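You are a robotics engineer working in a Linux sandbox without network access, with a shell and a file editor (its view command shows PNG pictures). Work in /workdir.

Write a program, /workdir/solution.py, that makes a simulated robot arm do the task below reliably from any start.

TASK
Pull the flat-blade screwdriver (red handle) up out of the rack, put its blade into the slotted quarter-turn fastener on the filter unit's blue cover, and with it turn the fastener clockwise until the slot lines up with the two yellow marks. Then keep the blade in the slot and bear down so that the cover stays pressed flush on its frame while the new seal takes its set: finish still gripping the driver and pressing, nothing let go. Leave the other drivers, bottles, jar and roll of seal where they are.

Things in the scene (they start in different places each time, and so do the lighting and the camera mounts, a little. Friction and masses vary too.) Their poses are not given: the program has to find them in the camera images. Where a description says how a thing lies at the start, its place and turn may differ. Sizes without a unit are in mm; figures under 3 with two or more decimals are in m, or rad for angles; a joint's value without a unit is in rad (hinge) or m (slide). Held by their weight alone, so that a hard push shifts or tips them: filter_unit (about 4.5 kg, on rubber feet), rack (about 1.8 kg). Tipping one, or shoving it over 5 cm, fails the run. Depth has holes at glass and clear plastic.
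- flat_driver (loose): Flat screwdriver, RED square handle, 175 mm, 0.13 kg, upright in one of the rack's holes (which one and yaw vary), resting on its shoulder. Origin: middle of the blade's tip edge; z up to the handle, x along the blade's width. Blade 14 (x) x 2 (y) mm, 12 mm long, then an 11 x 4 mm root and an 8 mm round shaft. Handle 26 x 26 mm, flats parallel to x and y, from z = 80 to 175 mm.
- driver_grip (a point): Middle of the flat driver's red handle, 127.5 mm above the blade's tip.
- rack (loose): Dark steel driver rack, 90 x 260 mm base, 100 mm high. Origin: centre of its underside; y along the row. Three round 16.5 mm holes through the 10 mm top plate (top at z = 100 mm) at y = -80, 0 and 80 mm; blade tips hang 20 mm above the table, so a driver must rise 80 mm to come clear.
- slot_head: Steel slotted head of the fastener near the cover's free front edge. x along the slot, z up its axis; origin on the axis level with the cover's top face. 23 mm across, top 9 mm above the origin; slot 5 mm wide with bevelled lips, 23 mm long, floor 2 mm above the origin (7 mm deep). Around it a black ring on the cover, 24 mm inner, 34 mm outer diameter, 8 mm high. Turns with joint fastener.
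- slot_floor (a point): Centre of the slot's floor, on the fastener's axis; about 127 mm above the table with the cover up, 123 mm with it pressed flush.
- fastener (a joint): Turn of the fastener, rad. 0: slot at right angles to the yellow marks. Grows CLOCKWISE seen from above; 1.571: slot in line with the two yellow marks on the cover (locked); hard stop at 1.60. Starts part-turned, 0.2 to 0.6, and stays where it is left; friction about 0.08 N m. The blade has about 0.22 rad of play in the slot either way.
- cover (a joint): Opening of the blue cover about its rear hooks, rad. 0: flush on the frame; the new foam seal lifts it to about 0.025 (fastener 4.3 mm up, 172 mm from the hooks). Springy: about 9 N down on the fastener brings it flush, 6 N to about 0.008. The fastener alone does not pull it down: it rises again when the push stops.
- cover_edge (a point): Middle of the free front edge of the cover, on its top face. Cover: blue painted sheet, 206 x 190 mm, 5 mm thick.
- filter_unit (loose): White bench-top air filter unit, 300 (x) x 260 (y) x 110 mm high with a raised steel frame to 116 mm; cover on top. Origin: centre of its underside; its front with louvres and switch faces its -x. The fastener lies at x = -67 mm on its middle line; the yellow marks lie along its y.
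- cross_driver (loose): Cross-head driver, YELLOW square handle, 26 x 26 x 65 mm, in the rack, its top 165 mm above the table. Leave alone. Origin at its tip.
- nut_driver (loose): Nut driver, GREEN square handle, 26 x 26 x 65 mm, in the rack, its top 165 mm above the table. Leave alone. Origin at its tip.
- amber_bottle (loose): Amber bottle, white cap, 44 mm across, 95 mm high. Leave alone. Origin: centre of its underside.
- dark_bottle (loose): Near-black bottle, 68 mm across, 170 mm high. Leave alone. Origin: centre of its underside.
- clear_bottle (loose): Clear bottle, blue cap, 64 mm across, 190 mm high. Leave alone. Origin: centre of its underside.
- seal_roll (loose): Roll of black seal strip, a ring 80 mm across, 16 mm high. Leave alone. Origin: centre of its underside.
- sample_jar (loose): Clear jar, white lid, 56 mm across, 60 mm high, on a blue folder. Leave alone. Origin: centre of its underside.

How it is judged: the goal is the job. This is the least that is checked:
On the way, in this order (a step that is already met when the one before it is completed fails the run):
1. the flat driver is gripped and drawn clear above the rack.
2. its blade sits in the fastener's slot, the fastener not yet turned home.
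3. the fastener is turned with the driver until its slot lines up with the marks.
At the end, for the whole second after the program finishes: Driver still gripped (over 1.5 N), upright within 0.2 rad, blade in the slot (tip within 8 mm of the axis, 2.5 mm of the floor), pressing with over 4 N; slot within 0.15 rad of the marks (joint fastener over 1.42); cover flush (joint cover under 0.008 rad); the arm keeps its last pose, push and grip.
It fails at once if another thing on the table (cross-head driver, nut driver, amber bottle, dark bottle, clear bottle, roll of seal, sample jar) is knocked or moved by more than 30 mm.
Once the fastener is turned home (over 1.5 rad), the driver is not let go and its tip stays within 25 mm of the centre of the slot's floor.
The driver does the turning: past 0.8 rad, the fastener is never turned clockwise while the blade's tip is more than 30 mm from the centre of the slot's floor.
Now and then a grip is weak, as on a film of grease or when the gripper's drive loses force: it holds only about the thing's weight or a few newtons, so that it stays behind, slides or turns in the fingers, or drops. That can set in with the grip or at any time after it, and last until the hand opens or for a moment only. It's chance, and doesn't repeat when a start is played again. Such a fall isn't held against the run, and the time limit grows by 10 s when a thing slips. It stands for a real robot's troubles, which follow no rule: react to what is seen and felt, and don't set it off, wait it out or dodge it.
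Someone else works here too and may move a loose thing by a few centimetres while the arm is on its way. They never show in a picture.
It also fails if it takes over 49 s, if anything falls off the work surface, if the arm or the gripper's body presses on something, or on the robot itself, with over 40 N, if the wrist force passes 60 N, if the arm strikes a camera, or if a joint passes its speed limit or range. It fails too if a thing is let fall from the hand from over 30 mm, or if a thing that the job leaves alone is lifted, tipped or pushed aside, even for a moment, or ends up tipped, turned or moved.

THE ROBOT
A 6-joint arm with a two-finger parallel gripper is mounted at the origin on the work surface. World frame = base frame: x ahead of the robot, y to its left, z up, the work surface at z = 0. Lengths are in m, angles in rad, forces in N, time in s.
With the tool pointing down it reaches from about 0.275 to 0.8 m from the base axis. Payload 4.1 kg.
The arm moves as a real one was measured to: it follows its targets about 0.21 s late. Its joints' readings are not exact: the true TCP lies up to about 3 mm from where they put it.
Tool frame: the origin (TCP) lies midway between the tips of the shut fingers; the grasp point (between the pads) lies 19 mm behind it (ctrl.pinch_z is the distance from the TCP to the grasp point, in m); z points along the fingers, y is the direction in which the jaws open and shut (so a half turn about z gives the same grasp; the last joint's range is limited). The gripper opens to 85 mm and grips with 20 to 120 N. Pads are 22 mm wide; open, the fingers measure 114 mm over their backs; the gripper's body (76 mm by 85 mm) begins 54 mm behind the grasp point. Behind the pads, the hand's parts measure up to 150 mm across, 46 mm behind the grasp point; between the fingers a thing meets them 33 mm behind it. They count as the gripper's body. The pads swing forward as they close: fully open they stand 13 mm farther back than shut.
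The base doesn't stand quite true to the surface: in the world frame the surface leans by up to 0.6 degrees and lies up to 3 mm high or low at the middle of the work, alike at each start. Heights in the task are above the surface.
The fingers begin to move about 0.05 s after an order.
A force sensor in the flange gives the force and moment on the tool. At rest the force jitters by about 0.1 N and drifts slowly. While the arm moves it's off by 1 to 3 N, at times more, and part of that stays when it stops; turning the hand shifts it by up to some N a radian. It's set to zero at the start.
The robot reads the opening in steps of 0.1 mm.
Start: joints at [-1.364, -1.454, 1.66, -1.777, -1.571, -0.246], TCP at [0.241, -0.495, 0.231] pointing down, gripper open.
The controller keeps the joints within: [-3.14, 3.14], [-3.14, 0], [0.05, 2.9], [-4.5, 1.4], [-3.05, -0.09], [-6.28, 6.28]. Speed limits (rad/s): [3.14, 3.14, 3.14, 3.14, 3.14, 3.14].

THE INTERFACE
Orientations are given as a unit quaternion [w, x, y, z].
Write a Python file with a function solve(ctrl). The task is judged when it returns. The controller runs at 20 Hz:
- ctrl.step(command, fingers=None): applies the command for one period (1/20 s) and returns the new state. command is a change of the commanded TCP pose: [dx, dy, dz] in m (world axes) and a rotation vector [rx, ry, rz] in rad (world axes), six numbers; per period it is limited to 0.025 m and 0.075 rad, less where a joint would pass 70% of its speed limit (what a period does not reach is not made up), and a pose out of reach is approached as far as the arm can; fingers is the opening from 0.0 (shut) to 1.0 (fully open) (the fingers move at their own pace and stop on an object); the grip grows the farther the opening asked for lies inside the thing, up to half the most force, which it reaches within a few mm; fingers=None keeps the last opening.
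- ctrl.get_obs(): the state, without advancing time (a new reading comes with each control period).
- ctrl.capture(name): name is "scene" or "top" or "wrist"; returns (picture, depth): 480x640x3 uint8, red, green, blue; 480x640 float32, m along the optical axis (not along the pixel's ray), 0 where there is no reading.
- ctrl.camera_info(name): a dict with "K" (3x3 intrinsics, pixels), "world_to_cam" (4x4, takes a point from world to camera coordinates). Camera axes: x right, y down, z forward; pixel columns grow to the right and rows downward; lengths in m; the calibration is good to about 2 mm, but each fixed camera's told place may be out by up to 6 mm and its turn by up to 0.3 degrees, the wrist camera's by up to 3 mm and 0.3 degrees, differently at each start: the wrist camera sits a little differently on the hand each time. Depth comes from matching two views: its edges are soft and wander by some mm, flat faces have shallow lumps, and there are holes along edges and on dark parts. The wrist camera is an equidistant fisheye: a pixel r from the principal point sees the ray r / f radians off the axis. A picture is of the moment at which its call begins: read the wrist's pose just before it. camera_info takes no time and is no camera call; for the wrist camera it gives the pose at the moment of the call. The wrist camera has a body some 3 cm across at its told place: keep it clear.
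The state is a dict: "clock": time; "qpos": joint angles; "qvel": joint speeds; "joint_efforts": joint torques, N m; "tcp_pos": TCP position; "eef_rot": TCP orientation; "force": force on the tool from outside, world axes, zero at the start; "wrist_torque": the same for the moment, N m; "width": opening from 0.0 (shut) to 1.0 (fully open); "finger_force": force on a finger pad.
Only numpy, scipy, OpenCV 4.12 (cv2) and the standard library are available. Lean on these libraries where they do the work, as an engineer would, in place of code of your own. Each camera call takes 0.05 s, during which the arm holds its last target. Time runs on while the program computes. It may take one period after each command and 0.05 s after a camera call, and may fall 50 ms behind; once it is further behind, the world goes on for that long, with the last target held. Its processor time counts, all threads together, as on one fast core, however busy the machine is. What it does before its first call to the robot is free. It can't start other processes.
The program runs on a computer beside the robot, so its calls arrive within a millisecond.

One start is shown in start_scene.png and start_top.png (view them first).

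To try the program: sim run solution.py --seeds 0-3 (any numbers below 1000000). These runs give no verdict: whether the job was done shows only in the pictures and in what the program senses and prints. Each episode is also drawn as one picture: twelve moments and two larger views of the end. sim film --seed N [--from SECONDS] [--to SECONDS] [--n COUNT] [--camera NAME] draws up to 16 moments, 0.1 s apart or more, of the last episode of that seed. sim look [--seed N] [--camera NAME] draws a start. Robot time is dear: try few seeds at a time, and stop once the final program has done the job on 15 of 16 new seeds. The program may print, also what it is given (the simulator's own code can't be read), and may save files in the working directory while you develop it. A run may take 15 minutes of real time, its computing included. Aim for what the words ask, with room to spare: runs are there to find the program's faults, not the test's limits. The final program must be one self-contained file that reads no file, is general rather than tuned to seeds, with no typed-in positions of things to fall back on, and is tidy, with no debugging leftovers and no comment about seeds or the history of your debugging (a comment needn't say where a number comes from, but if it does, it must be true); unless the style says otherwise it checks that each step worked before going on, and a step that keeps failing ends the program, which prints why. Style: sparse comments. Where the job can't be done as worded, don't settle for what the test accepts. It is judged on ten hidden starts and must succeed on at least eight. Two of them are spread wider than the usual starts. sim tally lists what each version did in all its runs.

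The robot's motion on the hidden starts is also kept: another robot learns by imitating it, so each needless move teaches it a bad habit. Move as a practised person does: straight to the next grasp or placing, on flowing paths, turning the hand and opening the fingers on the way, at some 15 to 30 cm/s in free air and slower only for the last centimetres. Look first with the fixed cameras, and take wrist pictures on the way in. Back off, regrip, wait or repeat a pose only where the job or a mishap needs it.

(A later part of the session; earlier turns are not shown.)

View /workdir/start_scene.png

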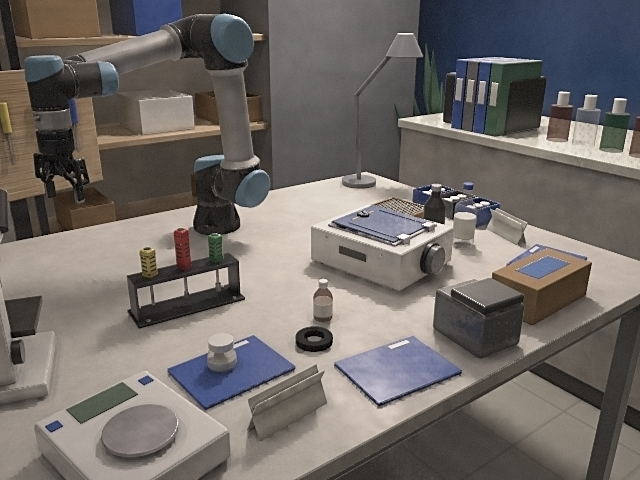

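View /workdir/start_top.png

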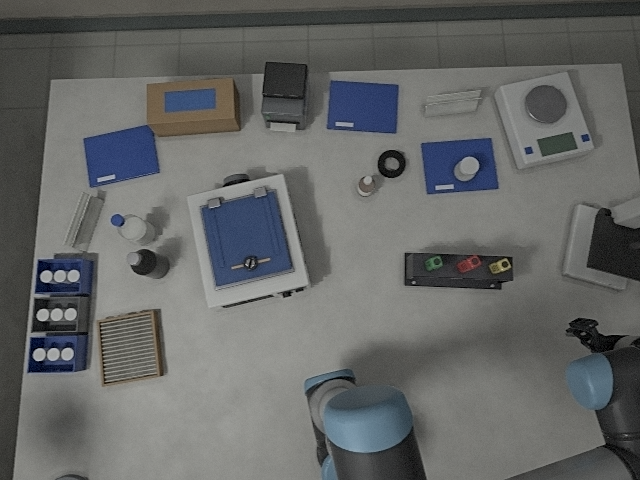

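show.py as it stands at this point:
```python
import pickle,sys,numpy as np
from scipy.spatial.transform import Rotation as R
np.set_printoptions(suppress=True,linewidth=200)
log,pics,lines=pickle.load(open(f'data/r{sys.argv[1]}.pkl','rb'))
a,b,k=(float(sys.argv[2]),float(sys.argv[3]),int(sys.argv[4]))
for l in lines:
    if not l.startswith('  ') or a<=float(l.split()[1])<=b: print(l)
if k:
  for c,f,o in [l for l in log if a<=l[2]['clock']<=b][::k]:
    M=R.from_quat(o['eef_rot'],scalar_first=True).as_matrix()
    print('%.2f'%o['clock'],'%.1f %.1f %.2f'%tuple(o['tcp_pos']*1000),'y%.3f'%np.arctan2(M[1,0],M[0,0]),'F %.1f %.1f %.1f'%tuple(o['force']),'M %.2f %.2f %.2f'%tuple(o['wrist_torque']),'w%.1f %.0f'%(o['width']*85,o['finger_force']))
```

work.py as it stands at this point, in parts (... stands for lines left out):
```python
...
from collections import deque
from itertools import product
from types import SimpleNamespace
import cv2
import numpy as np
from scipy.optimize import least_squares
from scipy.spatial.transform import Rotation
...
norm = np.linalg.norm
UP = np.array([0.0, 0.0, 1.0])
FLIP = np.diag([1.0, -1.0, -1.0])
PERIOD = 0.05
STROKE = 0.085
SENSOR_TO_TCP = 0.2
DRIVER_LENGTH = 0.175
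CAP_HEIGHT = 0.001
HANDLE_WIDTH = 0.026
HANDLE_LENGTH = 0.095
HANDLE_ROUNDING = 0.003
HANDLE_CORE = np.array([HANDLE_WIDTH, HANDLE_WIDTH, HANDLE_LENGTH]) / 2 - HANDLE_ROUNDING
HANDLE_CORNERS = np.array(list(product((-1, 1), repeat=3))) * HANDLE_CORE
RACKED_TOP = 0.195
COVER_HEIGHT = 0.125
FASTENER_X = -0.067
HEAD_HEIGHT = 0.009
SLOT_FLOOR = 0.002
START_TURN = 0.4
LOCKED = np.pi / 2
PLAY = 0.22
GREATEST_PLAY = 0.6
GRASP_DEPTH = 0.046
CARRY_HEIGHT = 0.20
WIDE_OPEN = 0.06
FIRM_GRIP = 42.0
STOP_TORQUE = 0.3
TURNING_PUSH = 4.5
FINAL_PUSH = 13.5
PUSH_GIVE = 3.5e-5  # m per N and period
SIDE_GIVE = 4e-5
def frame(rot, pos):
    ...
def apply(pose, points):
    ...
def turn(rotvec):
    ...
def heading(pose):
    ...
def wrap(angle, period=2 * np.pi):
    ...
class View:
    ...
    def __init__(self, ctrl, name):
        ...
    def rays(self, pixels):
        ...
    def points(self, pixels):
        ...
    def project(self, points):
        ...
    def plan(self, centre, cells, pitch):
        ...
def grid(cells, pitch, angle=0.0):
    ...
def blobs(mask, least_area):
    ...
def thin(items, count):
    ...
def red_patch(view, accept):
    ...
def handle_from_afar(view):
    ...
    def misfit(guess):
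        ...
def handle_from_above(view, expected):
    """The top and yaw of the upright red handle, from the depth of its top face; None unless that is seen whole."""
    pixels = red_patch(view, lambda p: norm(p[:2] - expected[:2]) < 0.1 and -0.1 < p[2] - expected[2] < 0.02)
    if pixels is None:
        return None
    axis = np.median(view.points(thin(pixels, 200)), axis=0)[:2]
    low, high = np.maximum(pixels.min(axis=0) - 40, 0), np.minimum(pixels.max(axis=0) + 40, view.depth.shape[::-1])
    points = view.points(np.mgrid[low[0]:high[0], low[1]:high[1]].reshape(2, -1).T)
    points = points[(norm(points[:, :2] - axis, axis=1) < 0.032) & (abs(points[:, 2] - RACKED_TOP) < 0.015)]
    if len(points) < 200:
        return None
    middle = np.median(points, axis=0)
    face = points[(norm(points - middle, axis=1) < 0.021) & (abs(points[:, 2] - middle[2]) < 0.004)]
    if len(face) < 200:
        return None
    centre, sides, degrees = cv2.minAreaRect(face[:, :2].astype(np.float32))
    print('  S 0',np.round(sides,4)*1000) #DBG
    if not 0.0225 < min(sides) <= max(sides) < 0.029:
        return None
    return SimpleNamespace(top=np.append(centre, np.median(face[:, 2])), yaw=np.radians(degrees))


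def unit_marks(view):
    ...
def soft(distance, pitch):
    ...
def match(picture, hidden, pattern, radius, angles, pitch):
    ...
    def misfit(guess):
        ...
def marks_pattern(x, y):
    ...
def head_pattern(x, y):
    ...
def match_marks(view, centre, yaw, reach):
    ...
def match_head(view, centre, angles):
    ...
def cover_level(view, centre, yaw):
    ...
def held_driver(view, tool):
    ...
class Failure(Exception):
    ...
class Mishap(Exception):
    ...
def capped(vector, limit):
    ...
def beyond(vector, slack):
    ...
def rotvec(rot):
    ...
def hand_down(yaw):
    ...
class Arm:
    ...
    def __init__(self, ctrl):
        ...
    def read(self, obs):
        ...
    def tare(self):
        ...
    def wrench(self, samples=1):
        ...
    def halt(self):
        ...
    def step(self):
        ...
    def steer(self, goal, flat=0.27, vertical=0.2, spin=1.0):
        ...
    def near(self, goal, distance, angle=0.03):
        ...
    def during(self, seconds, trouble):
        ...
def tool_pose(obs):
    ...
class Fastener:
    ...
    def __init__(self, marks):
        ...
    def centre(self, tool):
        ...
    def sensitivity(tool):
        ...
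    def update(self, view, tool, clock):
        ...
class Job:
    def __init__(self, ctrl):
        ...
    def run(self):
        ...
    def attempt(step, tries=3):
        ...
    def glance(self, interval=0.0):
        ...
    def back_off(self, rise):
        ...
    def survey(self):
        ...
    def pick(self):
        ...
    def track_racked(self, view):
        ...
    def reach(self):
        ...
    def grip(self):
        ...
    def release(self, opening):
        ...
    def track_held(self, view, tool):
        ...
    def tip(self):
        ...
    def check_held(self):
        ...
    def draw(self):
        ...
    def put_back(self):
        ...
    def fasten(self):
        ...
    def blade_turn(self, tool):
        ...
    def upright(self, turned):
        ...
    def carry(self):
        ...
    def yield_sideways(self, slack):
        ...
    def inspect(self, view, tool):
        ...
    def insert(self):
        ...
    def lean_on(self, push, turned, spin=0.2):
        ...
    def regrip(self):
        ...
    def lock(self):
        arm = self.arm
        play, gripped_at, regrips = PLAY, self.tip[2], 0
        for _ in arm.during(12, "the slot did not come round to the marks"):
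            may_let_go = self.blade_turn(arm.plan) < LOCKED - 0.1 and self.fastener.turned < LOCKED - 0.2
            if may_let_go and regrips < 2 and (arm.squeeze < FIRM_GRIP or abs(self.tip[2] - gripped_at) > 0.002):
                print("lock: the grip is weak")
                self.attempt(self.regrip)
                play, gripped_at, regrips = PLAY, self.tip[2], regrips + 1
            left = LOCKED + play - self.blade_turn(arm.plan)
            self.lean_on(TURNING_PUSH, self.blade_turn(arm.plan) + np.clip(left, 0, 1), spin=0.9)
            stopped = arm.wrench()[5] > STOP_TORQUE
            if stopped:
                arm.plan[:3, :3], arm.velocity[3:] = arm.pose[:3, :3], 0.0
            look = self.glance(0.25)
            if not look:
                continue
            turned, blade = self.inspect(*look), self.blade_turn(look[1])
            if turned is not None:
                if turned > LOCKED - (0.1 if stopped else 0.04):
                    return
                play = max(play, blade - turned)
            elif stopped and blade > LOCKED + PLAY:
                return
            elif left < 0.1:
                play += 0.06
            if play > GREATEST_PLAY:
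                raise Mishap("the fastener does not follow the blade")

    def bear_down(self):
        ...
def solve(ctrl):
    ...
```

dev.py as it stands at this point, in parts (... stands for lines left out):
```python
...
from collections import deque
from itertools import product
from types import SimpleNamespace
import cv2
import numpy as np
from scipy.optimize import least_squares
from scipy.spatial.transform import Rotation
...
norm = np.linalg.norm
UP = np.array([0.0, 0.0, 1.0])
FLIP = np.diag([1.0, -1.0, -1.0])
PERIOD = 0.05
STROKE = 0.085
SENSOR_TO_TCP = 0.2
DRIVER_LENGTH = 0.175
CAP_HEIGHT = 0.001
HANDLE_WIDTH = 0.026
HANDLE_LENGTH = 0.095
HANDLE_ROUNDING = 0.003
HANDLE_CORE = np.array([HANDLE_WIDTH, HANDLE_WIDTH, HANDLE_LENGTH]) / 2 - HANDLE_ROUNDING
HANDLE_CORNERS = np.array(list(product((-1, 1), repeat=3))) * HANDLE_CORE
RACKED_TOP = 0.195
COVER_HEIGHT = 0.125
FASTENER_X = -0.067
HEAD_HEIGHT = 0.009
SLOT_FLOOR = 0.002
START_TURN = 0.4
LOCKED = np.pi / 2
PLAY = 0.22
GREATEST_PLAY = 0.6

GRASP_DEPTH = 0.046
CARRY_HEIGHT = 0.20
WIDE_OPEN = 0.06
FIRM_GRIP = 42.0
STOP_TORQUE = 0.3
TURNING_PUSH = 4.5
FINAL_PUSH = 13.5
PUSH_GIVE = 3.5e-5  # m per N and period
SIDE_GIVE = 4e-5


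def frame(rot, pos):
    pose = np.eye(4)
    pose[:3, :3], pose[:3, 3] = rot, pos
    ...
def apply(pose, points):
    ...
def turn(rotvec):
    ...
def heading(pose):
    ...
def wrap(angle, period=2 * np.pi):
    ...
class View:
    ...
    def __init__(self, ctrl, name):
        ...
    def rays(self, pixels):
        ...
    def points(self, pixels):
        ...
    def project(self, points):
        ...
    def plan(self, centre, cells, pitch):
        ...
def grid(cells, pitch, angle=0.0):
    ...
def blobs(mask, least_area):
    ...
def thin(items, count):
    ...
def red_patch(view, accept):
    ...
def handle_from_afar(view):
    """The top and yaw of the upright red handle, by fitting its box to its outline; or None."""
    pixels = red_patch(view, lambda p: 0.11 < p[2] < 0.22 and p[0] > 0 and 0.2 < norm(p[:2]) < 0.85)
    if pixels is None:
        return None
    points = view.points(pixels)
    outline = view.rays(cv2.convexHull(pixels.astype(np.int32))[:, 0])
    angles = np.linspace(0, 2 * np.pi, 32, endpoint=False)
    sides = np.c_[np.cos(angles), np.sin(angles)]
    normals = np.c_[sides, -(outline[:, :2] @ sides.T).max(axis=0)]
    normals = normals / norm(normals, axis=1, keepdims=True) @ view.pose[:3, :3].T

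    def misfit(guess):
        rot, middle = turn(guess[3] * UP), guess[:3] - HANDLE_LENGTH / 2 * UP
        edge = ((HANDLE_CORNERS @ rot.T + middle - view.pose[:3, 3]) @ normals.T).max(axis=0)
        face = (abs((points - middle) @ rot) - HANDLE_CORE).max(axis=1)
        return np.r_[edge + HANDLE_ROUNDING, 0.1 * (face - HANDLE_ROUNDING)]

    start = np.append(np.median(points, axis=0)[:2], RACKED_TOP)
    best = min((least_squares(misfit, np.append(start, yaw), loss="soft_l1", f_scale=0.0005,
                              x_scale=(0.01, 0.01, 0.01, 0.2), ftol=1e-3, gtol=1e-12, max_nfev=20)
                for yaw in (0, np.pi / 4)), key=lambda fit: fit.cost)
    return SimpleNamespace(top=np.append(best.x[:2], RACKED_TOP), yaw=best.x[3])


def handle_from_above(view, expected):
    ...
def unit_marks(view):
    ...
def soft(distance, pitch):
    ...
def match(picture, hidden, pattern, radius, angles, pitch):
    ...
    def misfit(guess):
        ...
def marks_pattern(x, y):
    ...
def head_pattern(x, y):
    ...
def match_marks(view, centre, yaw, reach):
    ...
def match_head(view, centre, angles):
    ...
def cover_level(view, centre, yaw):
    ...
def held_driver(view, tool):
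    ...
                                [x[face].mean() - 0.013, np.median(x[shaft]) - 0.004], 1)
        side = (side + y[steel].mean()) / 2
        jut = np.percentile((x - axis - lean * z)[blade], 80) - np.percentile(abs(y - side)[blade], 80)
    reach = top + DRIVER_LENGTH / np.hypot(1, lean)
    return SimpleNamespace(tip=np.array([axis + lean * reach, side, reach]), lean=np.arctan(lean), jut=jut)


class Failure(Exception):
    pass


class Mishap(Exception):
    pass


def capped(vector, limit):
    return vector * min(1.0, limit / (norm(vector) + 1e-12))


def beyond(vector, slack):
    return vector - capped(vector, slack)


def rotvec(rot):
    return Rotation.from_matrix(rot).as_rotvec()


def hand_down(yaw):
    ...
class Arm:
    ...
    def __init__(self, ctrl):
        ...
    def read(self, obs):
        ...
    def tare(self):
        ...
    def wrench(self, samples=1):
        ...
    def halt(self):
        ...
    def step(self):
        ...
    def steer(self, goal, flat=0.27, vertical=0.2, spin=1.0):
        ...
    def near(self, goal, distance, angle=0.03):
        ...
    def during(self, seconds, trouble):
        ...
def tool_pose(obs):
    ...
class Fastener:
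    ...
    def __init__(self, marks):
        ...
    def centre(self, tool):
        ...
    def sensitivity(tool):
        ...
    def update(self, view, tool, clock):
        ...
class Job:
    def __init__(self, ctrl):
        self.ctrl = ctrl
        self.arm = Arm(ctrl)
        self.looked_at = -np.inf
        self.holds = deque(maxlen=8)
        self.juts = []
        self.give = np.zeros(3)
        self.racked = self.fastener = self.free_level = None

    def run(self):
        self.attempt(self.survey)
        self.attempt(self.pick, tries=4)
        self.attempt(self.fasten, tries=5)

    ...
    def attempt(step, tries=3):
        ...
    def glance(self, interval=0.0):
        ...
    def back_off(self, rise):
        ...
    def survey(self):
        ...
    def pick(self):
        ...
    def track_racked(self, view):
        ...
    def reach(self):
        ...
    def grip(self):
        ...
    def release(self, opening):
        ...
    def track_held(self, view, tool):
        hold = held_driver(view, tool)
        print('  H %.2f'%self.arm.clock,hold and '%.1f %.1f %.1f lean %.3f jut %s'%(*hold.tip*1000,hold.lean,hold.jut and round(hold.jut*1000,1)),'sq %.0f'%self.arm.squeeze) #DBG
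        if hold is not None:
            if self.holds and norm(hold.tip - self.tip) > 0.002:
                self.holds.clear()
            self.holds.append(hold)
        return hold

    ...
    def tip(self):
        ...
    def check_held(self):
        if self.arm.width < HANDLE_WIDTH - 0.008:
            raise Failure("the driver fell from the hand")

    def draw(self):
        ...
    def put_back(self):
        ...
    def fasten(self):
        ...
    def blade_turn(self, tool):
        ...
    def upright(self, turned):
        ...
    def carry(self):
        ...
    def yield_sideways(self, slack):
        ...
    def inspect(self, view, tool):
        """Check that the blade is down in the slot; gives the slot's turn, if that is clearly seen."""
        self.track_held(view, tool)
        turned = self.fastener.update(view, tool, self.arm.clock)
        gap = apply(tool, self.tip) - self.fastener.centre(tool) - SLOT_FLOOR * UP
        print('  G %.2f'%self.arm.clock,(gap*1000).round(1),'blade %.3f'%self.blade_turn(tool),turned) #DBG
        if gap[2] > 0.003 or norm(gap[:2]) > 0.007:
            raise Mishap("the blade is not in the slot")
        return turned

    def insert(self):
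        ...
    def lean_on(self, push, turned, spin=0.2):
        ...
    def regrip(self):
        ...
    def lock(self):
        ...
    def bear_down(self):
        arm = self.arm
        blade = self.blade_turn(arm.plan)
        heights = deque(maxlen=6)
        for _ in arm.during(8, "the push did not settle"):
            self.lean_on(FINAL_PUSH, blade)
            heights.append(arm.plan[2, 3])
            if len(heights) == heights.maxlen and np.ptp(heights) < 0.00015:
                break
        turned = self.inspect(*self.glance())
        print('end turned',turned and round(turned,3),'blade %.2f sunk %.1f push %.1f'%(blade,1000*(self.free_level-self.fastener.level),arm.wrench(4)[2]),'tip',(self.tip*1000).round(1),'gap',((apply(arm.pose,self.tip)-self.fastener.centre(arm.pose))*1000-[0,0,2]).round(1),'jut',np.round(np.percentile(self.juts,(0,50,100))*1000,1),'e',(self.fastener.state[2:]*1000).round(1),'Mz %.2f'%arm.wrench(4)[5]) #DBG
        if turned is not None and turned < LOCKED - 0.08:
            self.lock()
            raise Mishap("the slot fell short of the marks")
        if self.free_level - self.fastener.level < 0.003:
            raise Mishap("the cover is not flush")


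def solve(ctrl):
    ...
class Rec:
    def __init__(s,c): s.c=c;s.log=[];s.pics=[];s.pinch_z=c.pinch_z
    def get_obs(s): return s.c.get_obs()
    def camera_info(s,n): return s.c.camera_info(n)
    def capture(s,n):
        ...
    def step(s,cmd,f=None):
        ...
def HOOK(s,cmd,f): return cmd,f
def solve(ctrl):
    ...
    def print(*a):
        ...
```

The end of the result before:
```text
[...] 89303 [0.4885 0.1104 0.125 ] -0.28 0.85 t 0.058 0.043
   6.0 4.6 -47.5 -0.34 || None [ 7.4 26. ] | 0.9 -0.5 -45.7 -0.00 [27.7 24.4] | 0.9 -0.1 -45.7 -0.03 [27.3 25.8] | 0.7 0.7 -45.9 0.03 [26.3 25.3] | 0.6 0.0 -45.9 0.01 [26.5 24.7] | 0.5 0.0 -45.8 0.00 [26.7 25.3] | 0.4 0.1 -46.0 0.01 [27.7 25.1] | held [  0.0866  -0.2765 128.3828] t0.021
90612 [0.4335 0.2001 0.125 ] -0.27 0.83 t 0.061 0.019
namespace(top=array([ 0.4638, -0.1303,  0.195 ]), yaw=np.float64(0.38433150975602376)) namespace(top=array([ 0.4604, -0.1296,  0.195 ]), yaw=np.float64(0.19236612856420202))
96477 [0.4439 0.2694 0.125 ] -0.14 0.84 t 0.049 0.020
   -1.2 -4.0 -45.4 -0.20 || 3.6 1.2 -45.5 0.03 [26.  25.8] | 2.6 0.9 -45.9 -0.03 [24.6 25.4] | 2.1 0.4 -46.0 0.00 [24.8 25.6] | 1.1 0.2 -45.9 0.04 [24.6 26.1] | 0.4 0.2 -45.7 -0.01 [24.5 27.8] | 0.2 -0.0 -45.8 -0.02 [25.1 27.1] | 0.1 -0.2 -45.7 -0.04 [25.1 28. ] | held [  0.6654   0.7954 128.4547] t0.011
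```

```bash
cd /workdir; sed -i 's/max(sides) < 0.029/max(sides) < 0.030/' work.py; cat > mk.sh <<'E'
# usage: mk.sh "condition" opening_mm
cat work.py wrap.txt > dev.py
cat >> dev.py <<F
ST={'s':0}
def HOOK(s,cmd,f):
    o=s.c.get_obs();x,y,z=o['tcp_pos'];fz=o['force'][2]
    if ST['s']==0 and f==0 and ($1): ST['s']=1;print('HOOK on')
    if ST['s']==1 and f!=0: ST['s']=2;print('HOOK off')
    return cmd,($2/85 if ST['s']==1 else f)
F
E
rm data/r*
sh mk.sh "z>.17" 25.8; sim run dev.py --seeds 15 | grep -v drawn
sh mk.sh "y>0.05" 25.7; sim run dev.py --seeds 8-9 | grep -v drawn
sh mk.sh "fz>8 and y>0" 25.7; sim run dev.py --seeds 10 | grep -v drawn
cat work.py wrap.txt | sed 's/turned, blade = self.inspect(\*look),/turned, blade = self.inspect(*look) and None,/' > dev.py; sim run dev.py --seeds 11 | grep -v drawn
```

```text
seed 15: ran (15.72 s, 0.07 s of it while the program computed)
  peaks (forces smoothed over 0.04 s; joint_speed as a share of its limit): {'wrist_N': 11.89, 'joint_speed': 0.33}
  printed:
    3.85 HOOK on
    4.65 HOOK off
    4.95 pick: the grip is weak
    13.25 end turned 1.588 blade 1.94 sunk 5.4 push 13.0 tip [ -1.4  -1.9 128.8] gap [-0.6 -0.5 -0. ] jut [2.2 2.9 3.9] e [-1.8 -2.8] Mz 0.15
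    data/r90612.pkl T 13.25 fz end 12.6 -> 12.5 sq 61 weak [] [] 0
1 run
seed 8: ran (14.2 s)
  peaks (forces smoothed over 0.04 s; joint_speed as a share of its limit): {'wrist_N': 11.83, 'joint_speed': 0.32}
  printed:
    5.15 HOOK on
    6.70 lock: the grip is weak
    7.35 HOOK off
    11.80 end turned 1.594 blade 1.98 sunk 5.5 push 12.9 tip [ -0.9  -0.9 128.5] gap [ 0.3 -0.   0.3] jut [2.  2.9 3.9] e [-2.1 -1.2] Mz 0.21
    data/r34552.pkl T 11.80 fz end 11.7 -> 11.8 sq 60 weak [] [] 0
seed 9: ran (14.12 s, 0.07 s of it while the program computed)
  peaks (forces smoothed over 0.04 s; joint_speed as a share of its limit): {'wrist_N': 11.5, 'joint_speed': 0.41}
  printed:
    5.15 HOOK on
    7.25 lock: the grip is weak
    7.85 HOOK off
    11.65 end turned 1.571 blade 1.91 sunk 5.2 push 12.9 tip [  0.5   1.4 128.7] gap [-0.9 -0.3 -0.4] jut [1.1 1.6 2. ] e [-0.6  0.6] Mz 0.07
    data/r67692.pkl T 11.65 fz end 11.2 -> 11.3 sq 61 weak [] [] 0
2 run
seed 10: ran (13.75 s)
  peaks (forces smoothed over 0.04 s; joint_speed as a share of its limit): {'wrist_N': 11.7, 'joint_speed': 0.52}
  printed:
    10.65 HOOK on
    11.35 end turned 1.578 blade 1.91 sunk 5.4 push 12.7 tip [ -0.9  -1.6 128.8] gap [ 0.8  0.3 -0.2] jut [-3.2 -2.3 -1.8] e [-3. -3.] Mz 0.11
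    11.35 HOOK off
    data/r55595.pkl T 11.35 fz end 11.8 -> 12.1 sq 14 weak [] [] 0
1 run
seed 11: ran (13.5 s)
  peaks (forces smoothed over 0.04 s; joint_speed as a share of its limit): {'wrist_N': 11.66, 'joint_speed': 0.53}
  printed:
    11.10 end turned 1.599 blade 2.10 sunk 5.4 push 12.9 tip [ -1.1   1.1 128.6] gap [-0.3  0.1  0.1] jut [1.5 2.  2.2] e [-3.3  0.9] Mz 0.31
    data/r89303.pkl T 11.10 fz end 12.0 -> 12.1 sq 61 weak [] [] 0
1 run
```

```bash
cd /workdir; sh mk.sh "y>0.05" 25.9; sim run dev.py --seeds 10 | grep -v drawn; python3 show.py 55595 7.3 9.6 1 | grep -v '^  F'
sh mk.sh "fz>8 and y>0" 25.93; sim run dev.py --seeds 12 | grep -v drawn;  python3 show.py 14135 10 20 4 | grep -v '^  F'
```

```text
seed 10: ran (11.75 s)
  peaks (forces smoothed over 0.04 s; joint_speed as a share of its limit): {'wrist_N': 1.95, 'joint_speed': 0.52}
  printed:
    5.60 HOOK on
    8.10 lock: the grip is weak
    8.50 HOOK off
    9.35 regrip: no firm grip on the handle
    9.35 Stopped, job not done. the driver fell from the hand
    data/r55595.pkl T 9.35 fz end 0.6 -> 0.5 sq 0 weak [8.8] [9.35] 12
1 run
HOOK on
  H 8.05 None sq 0
  G 8.05 [ 0.1 -0.2 -6. ] blade 0.267 0.2597866011143619
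lock: the grip is weak
HOOK off
regrip: no firm grip on the handle
Stopped, job not done. the driver fell from the hand
7.30 479.9 267.2 307.95 y-2.064 F 0.7 1.1 0.7 M 0.03 0.02 -0.05 w25.9 0
7.35 479.9 267.2 307.05 y-2.063 F 0.7 1.6 1.1 M 0.01 0.01 -0.05 w25.9 0
7.40 479.8 267.2 306.12 y-2.062 F 0.9 1.9 0.8 M 0.00 0.02 -0.06 w25.9 0
7.45 479.8 267.2 305.16 y-2.062 F 0.8 2.1 0.5 M -0.01 0.02 -0.06 w25.9 0
7.50 479.8 267.2 304.18 y-2.062 F 0.8 1.5 0.8 M 0.01 0.01 -0.05 w25.9 0
7.55 479.8 267.2 303.20 y-2.061 F 0.4 1.1 0.4 M 0.00 -0.00 -0.02 w25.9 0
7.60 479.8 267.2 302.21 y-2.061 F 0.5 1.4 0.2 M -0.02 -0.00 -0.03 w25.9 0
7.65 479.8 267.2 301.22 y-2.061 F 0.7 1.6 0.2 M -0.02 0.01 -0.04 w25.9 0
7.70 479.8 267.2 300.21 y-2.061 F 1.2 1.1 0.2 M -0.01 0.02 -0.06 w25.9 0
7.75 479.8 267.2 299.22 y-2.061 F 1.7 1.0 0.3 M -0.01 0.02 -0.07 w25.9 0
7.80 479.8 267.2 298.22 y-2.061 F 1.3 1.7 -0.2 M -0.03 0.01 -0.07 w25.9 0
7.85 479.8 267.2 297.22 y-2.061 F 1.0 1.5 -0.0 M -0.03 0.01 -0.05 w25.9 0
7.90 479.8 267.2 296.22 y-2.061 F 0.6 1.4 -0.2 M -0.01 0.00 -0.04 w25.9 0
7.95 479.8 267.2 295.22 y-2.061 F 0.7 1.7 0.5 M -0.00 0.02 -0.05 w25.9 0
8.00 479.8 267.2 294.22 y-2.061 F 0.6 1.0 0.2 M -0.00 0.01 -0.05 w25.9 0
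8.05 479.8 267.2 293.23 y-2.061 F 0.8 1.3 0.4 M 0.01 0.02 -0.04 w25.9 0
8.15 479.8 267.2 292.44 y-2.061 F 0.8 2.0 0.1 M -0.02 0.02 -0.06 w25.9 0
8.20 479.8 267.2 292.65 y-2.059 F 0.9 1.8 0.5 M -0.00 0.02 -0.07 w25.9 0
8.25 479.8 267.3 292.84 y-2.054 F 0.4 1.7 0.4 M -0.01 0.01 -0.05 w25.9 0
8.30 479.8 267.3 292.97 y-2.047 F 1.3 1.6 0.8 M 0.01 0.03 -0.06 w25.9 0
8.35 479.8 267.3 293.06 y-2.038 F 0.9 1.2 0.7 M 0.00 0.01 -0.06 w25.9 0
8.40 479.7 267.4 293.12 y-2.031 F 1.0 1.6 0.3 M -0.00 0.01 -0.06 w25.9 0
8.45 479.7 267.4 293.16 y-2.024 F 1.1 1.6 0.0 M -0.01 0.01 -0.06 w25.9 0
8.50 479.7 267.4 293.20 y-2.020 F 0.9 1.4 -0.0 M -0.01 0.00 -0.05 w25.9 0
8.55 479.7 267.4 293.21 y-2.017 F 0.8 1.6 0.3 M -0.01 0.01 -0.04 w25.9 0
8.60 479.7 267.4 293.22 y-2.015 F 0.7 1.5 0.7 M 0.00 0.02 -0.04 w31.7 0
8.65 479.7 267.4 293.23 y-2.013 F 0.5 1.5 1.0 M 0.00 0.01 -0.05 w37.6 0
8.70 479.7 267.4 293.24 y-2.013 F 0.6 1.4 0.5 M 0.00 0.01 -0.04 w38.0 0
8.75 479.7 267.4 293.24 y-2.012 F 0.6 1.5 0.5 M 0.00 0.01 -0.04 w32.2 0
8.80 479.7 267.4 293.24 y-2.012 F 0.4 1.2 0.4 M 0.01 0.01 -0.03 w24.7 0
8.85 479.7 267.4 293.25 y-2.012 F 0.4 1.5 0.3 M 0.01 0.00 -0.04 w17.3 0
8.90 479.7 267.4 293.24 y-2.011 F 0.5 1.4 0.6 M -0.00 0.01 -0.04 w9.8 0
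8.95 479.7 267.4 293.25 y-2.011 F 0.6 1.4 0.4 M 0.00 0.01 -0.04 w2.3 0
9.00 479.7 267.4 293.24 y-2.011 F 0.4 1.5 0.5 M 0.01 0.01 -0.04 w0.0 0
9.05 479.7 267.4 293.25 y-2.011 F 0.5 1.4 0.6 M 0.01 0.01 -0.04 w0.0 0
9.10 479.7 267.4 293.25 y-2.011 F 0.3 1.2 0.6 M 0.00 0.02 -0.03 w0.0 0
9.15 479.7 267.4 293.25 y-2.011 F 0.5 1.4 0.7 M 0.01 0.00 -0.04 w0.0 0
9.20 479.7 267.4 293.25 y-2.011 F 0.5 1.4 0.5 M 0.01 0.01 -0.04 w0.0 0
9.25 479.7 267.4 293.24 y-2.011 F 0.6 1.3 0.8 M 0.01 0.01 -0.04 w0.0 0
9.30 479.7 267.4 293.24 y-2.011 F 0.4 1.2 0.8 M 0.00 0.01 -0.04 w0.0 0
9.35 479.7 267.4 293.24 y-2.011 F 0.4 1.4 0.5 M 0.00 0.02 -0.04 w0.0 0
9.40 479.7 267.4 293.25 y-2.011 F 0.6 1.2 0.6 M 0.00 0.02 -0.04 w0.0 0
9.45 479.7 267.4 293.24 y-2.011 F 0.4 1.4 0.5 M 0.00 0.01 -0.03 w0.0 0
9.50 479.7 267.4 293.25 y-2.011 F 0.5 1.2 0.7 M 0.01 0.01 -0.03 w0.0 0
9.55 479.7 267.4 293.25 y-2.011 F 0.2 1.4 0.5 M 0.00 0.01 -0.04 w0.0 0
9.60 479.7 267.4 293.24 y-2.011 F 0.5 1.3 0.6 M 0.00 0.01 -0.03 w0.0 0
seed 12: ran (21.27 s, 0.12 s of it while the program computed)
  peaks (forces smoothed over 0.04 s; joint_speed as a share of its limit): {'wrist_N': 11.72, 'joint_speed': 0.44}
  printed:
    10.95 HOOK on
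    18.25 bear_down: the push did not settle
    18.75 end turned 1.581 blade 1.90 sunk 5.3 push 12.9 tip [ -0.6  -0.2 111.4] gap [ 0.7 -0.1 -1.3] jut [-3.5 -2.5 -2.2] e [-0.2 -1.4] Mz 0.03
    18.75 HOOK off
    data/r14135.pkl T 18.75 fz end 11.9 -> 12.2 sq 1 weak [] [] 0
1 run
  H 10.00 -0.6 0.1 128.8 lean -0.000 jut -0.8 sq 59
  G 10.00 [ 0.1 -0.2 -0.4] blade 1.799 1.4653912653781065
  H 10.25 -0.5 0.1 128.8 lean -0.000 jut -1.0 sq 59
  G 10.25 [ 0.1 -0.1 -0.5] blade 1.887 1.5550711349024784
HOOK on
bear_down: the push did not settle
  H 18.70 -0.6 -0.2 111.4 lean 0.005 jut -0.4 sq 1
  G 18.70 [ 0.7 -0.1 -1.3] blade 1.905 1.5808018835117315
end turned 1.581 blade 1.90 sunk 5.3 push 12.9 tip [ -0.6  -0.2 111.4] gap [ 0.7 -0.1 -1.3] jut [-3.5 -2.5 -2.2] e [-0.2 -1.4] Mz 0.03
HOOK off
10.00 455.5 337.9 258.49 y2.704 F 1.9 1.4 3.6 M -0.35 0.19 0.08 w25.3 59
10.25 455.3 338.0 258.49 y2.616 F 2.3 1.2 2.9 M -0.40 0.14 0.08 w25.3 59
10.50 455.3 338.0 258.20 y2.600 F 2.1 0.9 3.9 M -0.38 0.17 0.09 w25.3 60
10.70 455.3 337.9 257.32 y2.599 F 1.5 1.0 6.1 M -0.42 0.31 0.08 w25.3 60
10.90 455.3 337.9 256.45 y2.598 F 0.8 0.0 7.7 M -0.43 0.42 0.10 w25.3 60
11.10 455.3 338.0 255.84 y2.599 F 1.9 1.8 7.6 M 0.14 -0.01 0.08 w25.9 4
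11.30 455.3 338.0 255.27 y2.599 F 1.8 1.7 8.1 M 0.17 -0.04 0.08 w25.9 4
11.50 455.3 338.0 254.66 y2.599 F 2.2 1.6 8.9 M 0.16 -0.02 0.09 w25.9 4
11.70 455.3 338.0 254.12 y2.599 F 2.2 2.4 8.6 M 0.13 -0.01 0.07 w25.9 4
11.90 455.3 338.0 253.63 y2.599 F 2.5 2.4 8.9 M 0.12 -0.00 0.07 w25.9 4
12.10 455.3 338.0 253.15 y2.599 F 2.4 1.9 8.7 M 0.14 -0.01 0.07 w25.9 4
12.30 455.3 338.0 252.66 y2.599 F 2.6 2.2 8.3 M 0.14 -0.01 0.09 w25.9 4
12.50 455.3 338.0 252.13 y2.599 F 2.4 2.3 8.5 M 0.14 -0.02 0.07 w25.9 4
12.70 455.3 338.0 251.59 y2.599 F 1.9 2.5 8.3 M 0.14 -0.04 0.06 w25.9 4
12.90 455.3 338.0 251.05 y2.599 F 1.9 2.8 8.5 M 0.13 -0.03 0.05 w25.9 4
13.10 455.3 338.0 250.50 y2.599 F 1.9 3.0 8.5 M 0.11 -0.04 0.04 w25.9 4
13.30 455.3 338.0 249.96 y2.599 F 1.9 3.1 8.3 M 0.11 -0.04 0.04 w25.9 4
13.50 455.3 338.0 249.43 y2.599 F 1.7 2.6 8.5 M 0.13 -0.04 0.05 w25.9 4
13.70 455.3 338.0 248.89 y2.599 F 1.7 2.3 8.8 M 0.13 -0.04 0.06 w25.9 4
13.90 455.3 338.0 248.38 y2.599 F 1.8 2.4 9.1 M 0.12 -0.03 0.05 w25.9 4
14.10 455.3 338.0 247.88 y2.599 F 2.4 2.7 9.1 M 0.13 -0.01 0.07 w25.9 4
14.30 455.3 338.0 247.43 y2.599 F 2.1 2.6 9.0 M 0.12 -0.01 0.06 w25.9 4
14.50 455.3 338.0 246.96 y2.599 F 2.1 2.2 9.0 M 0.15 -0.02 0.07 w25.9 4
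14.70 455.3 338.0 246.47 y2.599 F 2.3 2.4 8.6 M 0.14 -0.02 0.07 w25.9 4
14.90 455.3 338.0 245.96 y2.599 F 2.3 2.1 8.8 M 0.14 -0.01 0.07 w25.9 4
15.10 455.3 338.0 245.47 y2.599 F 2.6 1.9 8.5 M 0.16 -0.01 0.09 w25.9 4
15.30 455.3 338.0 244.96 y2.599 F 2.2 1.7 8.3 M 0.17 -0.04 0.08 w25.9 4
15.50 455.3 338.0 244.41 y2.599 F 2.4 2.6 8.4 M 0.13 -0.01 0.08 w25.9 4
15.70 455.3 338.0 243.86 y2.599 F 2.2 2.4 8.7 M 0.12 -0.02 0.05 w25.9 4
15.90 455.3 338.0 243.34 y2.599 F 1.9 2.6 8.3 M 0.15 -0.06 0.06 w25.9 4
16.10 455.3 338.0 242.80 y2.599 F 1.6 2.3 8.5 M 0.15 -0.05 0.05 w25.9 4
16.30 455.3 338.0 242.26 y2.599 F 2.5 2.2 8.9 M 0.15 -0.02 0.09 w25.9 4
16.50 455.3 338.0 241.75 y2.599 F 2.3 2.4 8.8 M 0.14 -0.03 0.07 w25.9 4
16.70 455.3 338.0 241.27 y2.599 F 2.4 2.2 8.9 M 0.14 -0.01 0.07 w25.9 4
16.90 455.3 338.0 240.78 y2.599 F 2.4 2.3 9.2 M 0.13 -0.01 0.07 w25.9 4
17.10 455.3 338.0 240.28 y2.599 F 2.4 2.4 8.2 M 0.19 -0.04 0.07 w25.9 4
17.30 455.3 338.0 239.72 y2.599 F 2.4 2.5 7.0 M 0.33 -0.17 0.08 w25.9 3
17.50 455.3 338.0 239.10 y2.599 F 2.4 2.4 7.5 M 0.33 -0.17 0.07 w25.9 2
17.70 455.3 338.0 238.48 y2.599 F 2.5 2.0 8.9 M 0.29 -0.12 0.09 w25.9 2
17.90 455.4 338.0 237.98 y2.599 F 2.2 2.1 9.5 M 0.21 -0.09 0.07 w25.9 2
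18.10 455.4 338.0 237.60 y2.599 F 1.9 2.4 10.5 M 0.17 -0.04 0.06 w25.9 1
18.30 455.4 338.0 237.31 y2.599 F 2.1 2.3 11.0 M 0.11 -0.01 0.05 w25.9 1
18.50 455.4 338.0 237.10 y2.599 F 1.7 2.3 11.3 M 0.09 0.02 0.06 w25.9 1
18.70 455.4 338.1 236.97 y2.599 F 2.0 1.8 12.0 M 0.08 0.02 0.07 w25.9 1
18.95 455.4 338.0 236.89 y2.599 F 2.2 1.9 12.2 M 0.08 0.05 0.07 w25.9 1
19.15 455.5 338.0 236.88 y2.599 F 2.0 1.8 12.2 M 0.07 0.06 0.07 w25.9 1
19.35 455.4 338.1 236.87 y2.599 F 2.1 1.9 12.1 M 0.07 0.06 0.07 w25.9 1
19.55 455.5 338.0 236.88 y2.599 F 2.2 1.7 12.3 M 0.06 0.06 0.07 w25.9 1
19.75 455.5 338.0 236.88 y2.599 F 2.0 2.0 12.1 M 0.07 0.06 0.07 w25.9 1
```

```bash
cd /workdir; python3 - <<'E'
exec(open('ed.py').read())
rep('''        if hold is not None:
            if self.holds and''','''        self.in_sight = hold is not None
        if self.in_sight:
            if self.holds and''')
rep('''        self.juts = []
''','''        self.juts = []
        self.in_sight = False
''')
rep('''        if self.arm.width < HANDLE_WIDTH - 0.008:
            raise Failure("the driver fell from the hand")''','''        if self.arm.width < HANDLE_WIDTH - 0.008 or (self.arm.squeeze < 0.5 and not self.in_sight):
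            raise Dropped("the driver fell from the hand")''')
rep('''class Failure(Exception):
    pass


class Mishap(Exception):
    pass
''','''class Mishap(Exception):
    """A step went wrong and may be tried again."""


class Failure(Exception):
    """The job cannot go on."""


class Dropped(Failure):
    pass
''')
rep('''        self.attempt(self.pick, tries=4)
        self.attempt(self.fasten, tries=5)
''','''        self.attempt(self.pick_and_fasten, tries=2)

    def pick_and_fasten(self):
        self.attempt(self.pick, tries=4)
        try:
            self.attempt(self.fasten, tries=5)
        except Dropped:
            self.back_off(0.01)
            self.racked = handle_from_afar(View(self.ctrl, "scene"))
            if self.racked is None:
                raise
            raise Mishap("the driver fell back into the rack") from None
''')
rep('''    return SimpleNamespace(top=np.append(best.x[:2], RACKED_TOP), yaw=best.x[3])''','''    print('afar %.1f %.1f'%(abs(best.fun[:32]).mean()*1000,best.x[2]*1000)) #DBG
    if abs(best.x[2] - RACKED_TOP) > 0.025 or abs(best.fun[:len(sides)]).mean() > 0.005:
        return None
    return SimpleNamespace(top=np.append(best.x[:2], RACKED_TOP), yaw=best.x[3])''')
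rep("if gap[2] > 0.003 or","if not -0.005 < gap[2] < 0.003 or")
rep('''arm.during(8, "the push did not settle"):
            self.lean_on(FINAL_PUSH, blade)''','''arm.during(10, "the push did not settle"):
            # A slipping handle ends up against the knuckles, where a hard push pries feeble fingers apart.
            self.lean_on(np.interp(arm.squeeze, (2, 6), (FLUSH_PUSH, FINAL_PUSH)), blade)''')
rep("FINAL_PUSH = 13.5\n","FLUSH_PUSH = 9.5\nFINAL_PUSH = 13.5\n")
save()
E
sh mk.sh "y>0.05" 25.8; sim run dev.py --seeds 10 | grep -v drawn; python3 show.py 55595 7.3 11 0 | grep -v '^  F'
sh mk.sh "y>0.05 and z<.27 and o['wrist_torque'][2]>.08" 25.9; sim run dev.py --seeds 12 | grep -v drawn;  python3 show.py 14135 8 20 0 | grep -v '^  F'
```

```text
seed 10: ran (14.96 s, 0.11 s of it while the program computed)
  peaks (forces smoothed over 0.04 s; joint_speed as a share of its limit): {'wrist_N': 12.06, 'joint_speed': 0.52}
  printed:
    0.05 afar 0.8 188.9
    5.60 HOOK on
    7.70 lock: the grip is weak
    8.45 HOOK off
    12.45 end turned 1.575 blade 1.90 sunk 5.3 push 12.9 tip [ -0.7  -2.  128.9] gap [ 0.6  0.  -0.2] jut [-3.5 -2.3 -1.8] e [-3.  -2.9] Mz 0.10
    data/r55595.pkl T 12.45 fz end 12.1 -> 12.3 sq 62 weak [] [] 0
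1 run
afar 0.8 188.9
HOOK on
  H 7.65 -0.7 -1.9 128.8 lean -0.001 jut 0.4 sq 6
  G 7.65 [ 0.4 -0.   0.1] blade 0.275 0.2602456028072284
lock: the grip is weak
HOOK off
  H 8.80 -1.0 -1.6 129.0 lean 0.003 jut -0.5 sq 61
  H 9.05 -0.8 -1.8 128.9 lean 0.005 jut -0.0 sq 61
  G 9.05 [0.1 0.1 0.2] blade 0.257 0.266452630286544
  H 9.30 -0.6 -1.6 129.0 lean 0.006 jut -1.0 sq 61
  G 9.30 [-0.   0.3  0.1] blade 0.411 0.26086839995732536
  H 9.55 -0.3 -2.0 129.0 lean 0.009 jut -1.3 sq 61
  G 9.55 [ 0.1  0.6 -0. ] blade 0.626 0.3084412317401499
  H 9.80 -0.3 -2.0 128.9 lean 0.009 jut -1.7 sq 61
  G 9.80 [0.1 0.5 0. ] blade 0.851 0.5259104490964388
  H 10.05 -1.2 -1.3 128.9 lean 0.002 jut -0.1 sq 61
  G 10.05 [0.2 0.6 0.1] blade 1.076 0.7489200340622748
  H 10.30 -0.9 -2.3 128.9 lean 0.004 jut -0.4 sq 61
  G 10.30 [0.4 0.4 0. ] blade 1.300 0.9706204825800064
  H 10.55 -0.9 -2.1 129.0 lean 0.004 jut -0.9 sq 61
  G 10.55 [0.4 0.2 0.1] blade 1.526 1.1930828219829195
  H 10.80 -1.1 -2.1 129.0 lean 0.003 jut -0.6 sq 61
  G 10.80 [0.4 0.1 0. ] blade 1.744 1.416264131670827
end turned 1.575 blade 1.90 sunk 5.3 push 12.9 tip [ -0.7  -2.  128.9] gap [ 0.6  0.  -0.2] jut [-3.5 -2.3 -1.8] e [-3.  -2.9] Mz 0.10
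seed 12: ran (16.25 s)
  peaks (forces smoothed over 0.04 s; joint_speed as a share of its limit): {'wrist_N': 11.74, 'joint_speed': 0.44}
  printed:
    0.05 afar 3.0 187.4
    8.65 HOOK on
    8.80 lock: the grip is weak
    10.30 HOOK off
    13.85 end turned 1.576 blade 1.91 sunk 5.4 push 13.0 tip [ -1.3  -0.6 129.2] gap [ 0.6 -0.3 -0.7] jut [-3.3 -2.8 -2.3] e [-0.2 -1.4] Mz 0.01
    data/r14135.pkl T 13.85 fz end 12.1 -> 12.3 sq 62 weak [] [] 0
1 run
afar 3.0 187.4
  H 8.00 -0.3 -0.3 128.8 lean 0.001 jut -0.4 sq 54
  G 8.00 [ 0.3 -0.1 -0.3] blade 0.304 0.30846096090459607
  H 8.25 -0.5 -0.1 128.7 lean -0.001 jut -0.3 sq 54
  G 8.25 [ 0.4  0.1 -0.4] blade 0.333 0.31210826774891043
  H 8.50 -0.2 -0.6 128.8 lean 0.002 jut -0.4 sq 54
  G 8.50 [ 0.5  0.2 -0.5] blade 0.487 0.2958575013351119
HOOK on
  H 8.75 -0.4 -0.7 128.6 lean 0.000 jut -1.0 sq 2
  G 8.75 [ 0.5  0.2 -0.6] blade 0.704 0.3704498614257483
lock: the grip is weak
HOOK off
  H 10.65 -1.2 -0.4 129.2 lean -0.008 jut -0.3 sq 60
  H 10.90 -1.3 -0.8 129.2 lean -0.009 jut -0.5 sq 60
  G 10.90 [ 0.5  0.3 -0.5] blade 0.736 0.6441928203396241
  H 11.15 -1.7 -0.6 129.2 lean -0.011 jut -0.5 sq 60
  G 11.15 [ 0.3  0.1 -0.4] blade 0.860 0.6384516361360797
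  H 11.40 -1.2 -0.5 129.2 lean -0.008 jut -1.3 sq 60
  G 11.40 [ 0.4 -0.  -0.4] blade 1.072 0.7448240582356425
  H 11.65 -1.2 -0.6 129.2 lean -0.007 jut -1.0 sq 60
  G 11.65 [ 0.4 -0.1 -0.4] blade 1.295 0.9749618091937133
  H 11.90 -1.5 -0.5 129.2 lean -0.010 jut -0.4 sq 60
  G 11.90 [ 0.4 -0.2 -0.4] blade 1.520 1.185713392248556
  H 12.15 -1.5 -0.6 129.2 lean -0.010 jut -0.7 sq 61
  G 12.15 [ 0.4 -0.2 -0.4] blade 1.739 1.411397559995332
  H 12.40 -1.2 -0.4 129.2 lean -0.008 jut -1.4 sq 61
  G 12.40 [ 0.4 -0.2 -0.5] blade 1.875 1.5456455343425937
  H 13.80 -0.5 -0.5 129.2 lean -0.003 jut -1.6 sq 62
  G 13.80 [ 0.6 -0.3 -0.7] blade 1.907 1.5764882408663325
end turned 1.576 blade 1.91 sunk 5.4 push 13.0 tip [ -1.3  -0.6 129.2] gap [ 0.6 -0.3 -0.7] jut [-3.3 -2.8 -2.3] e [-0.2 -1.4] Mz 0.01
```

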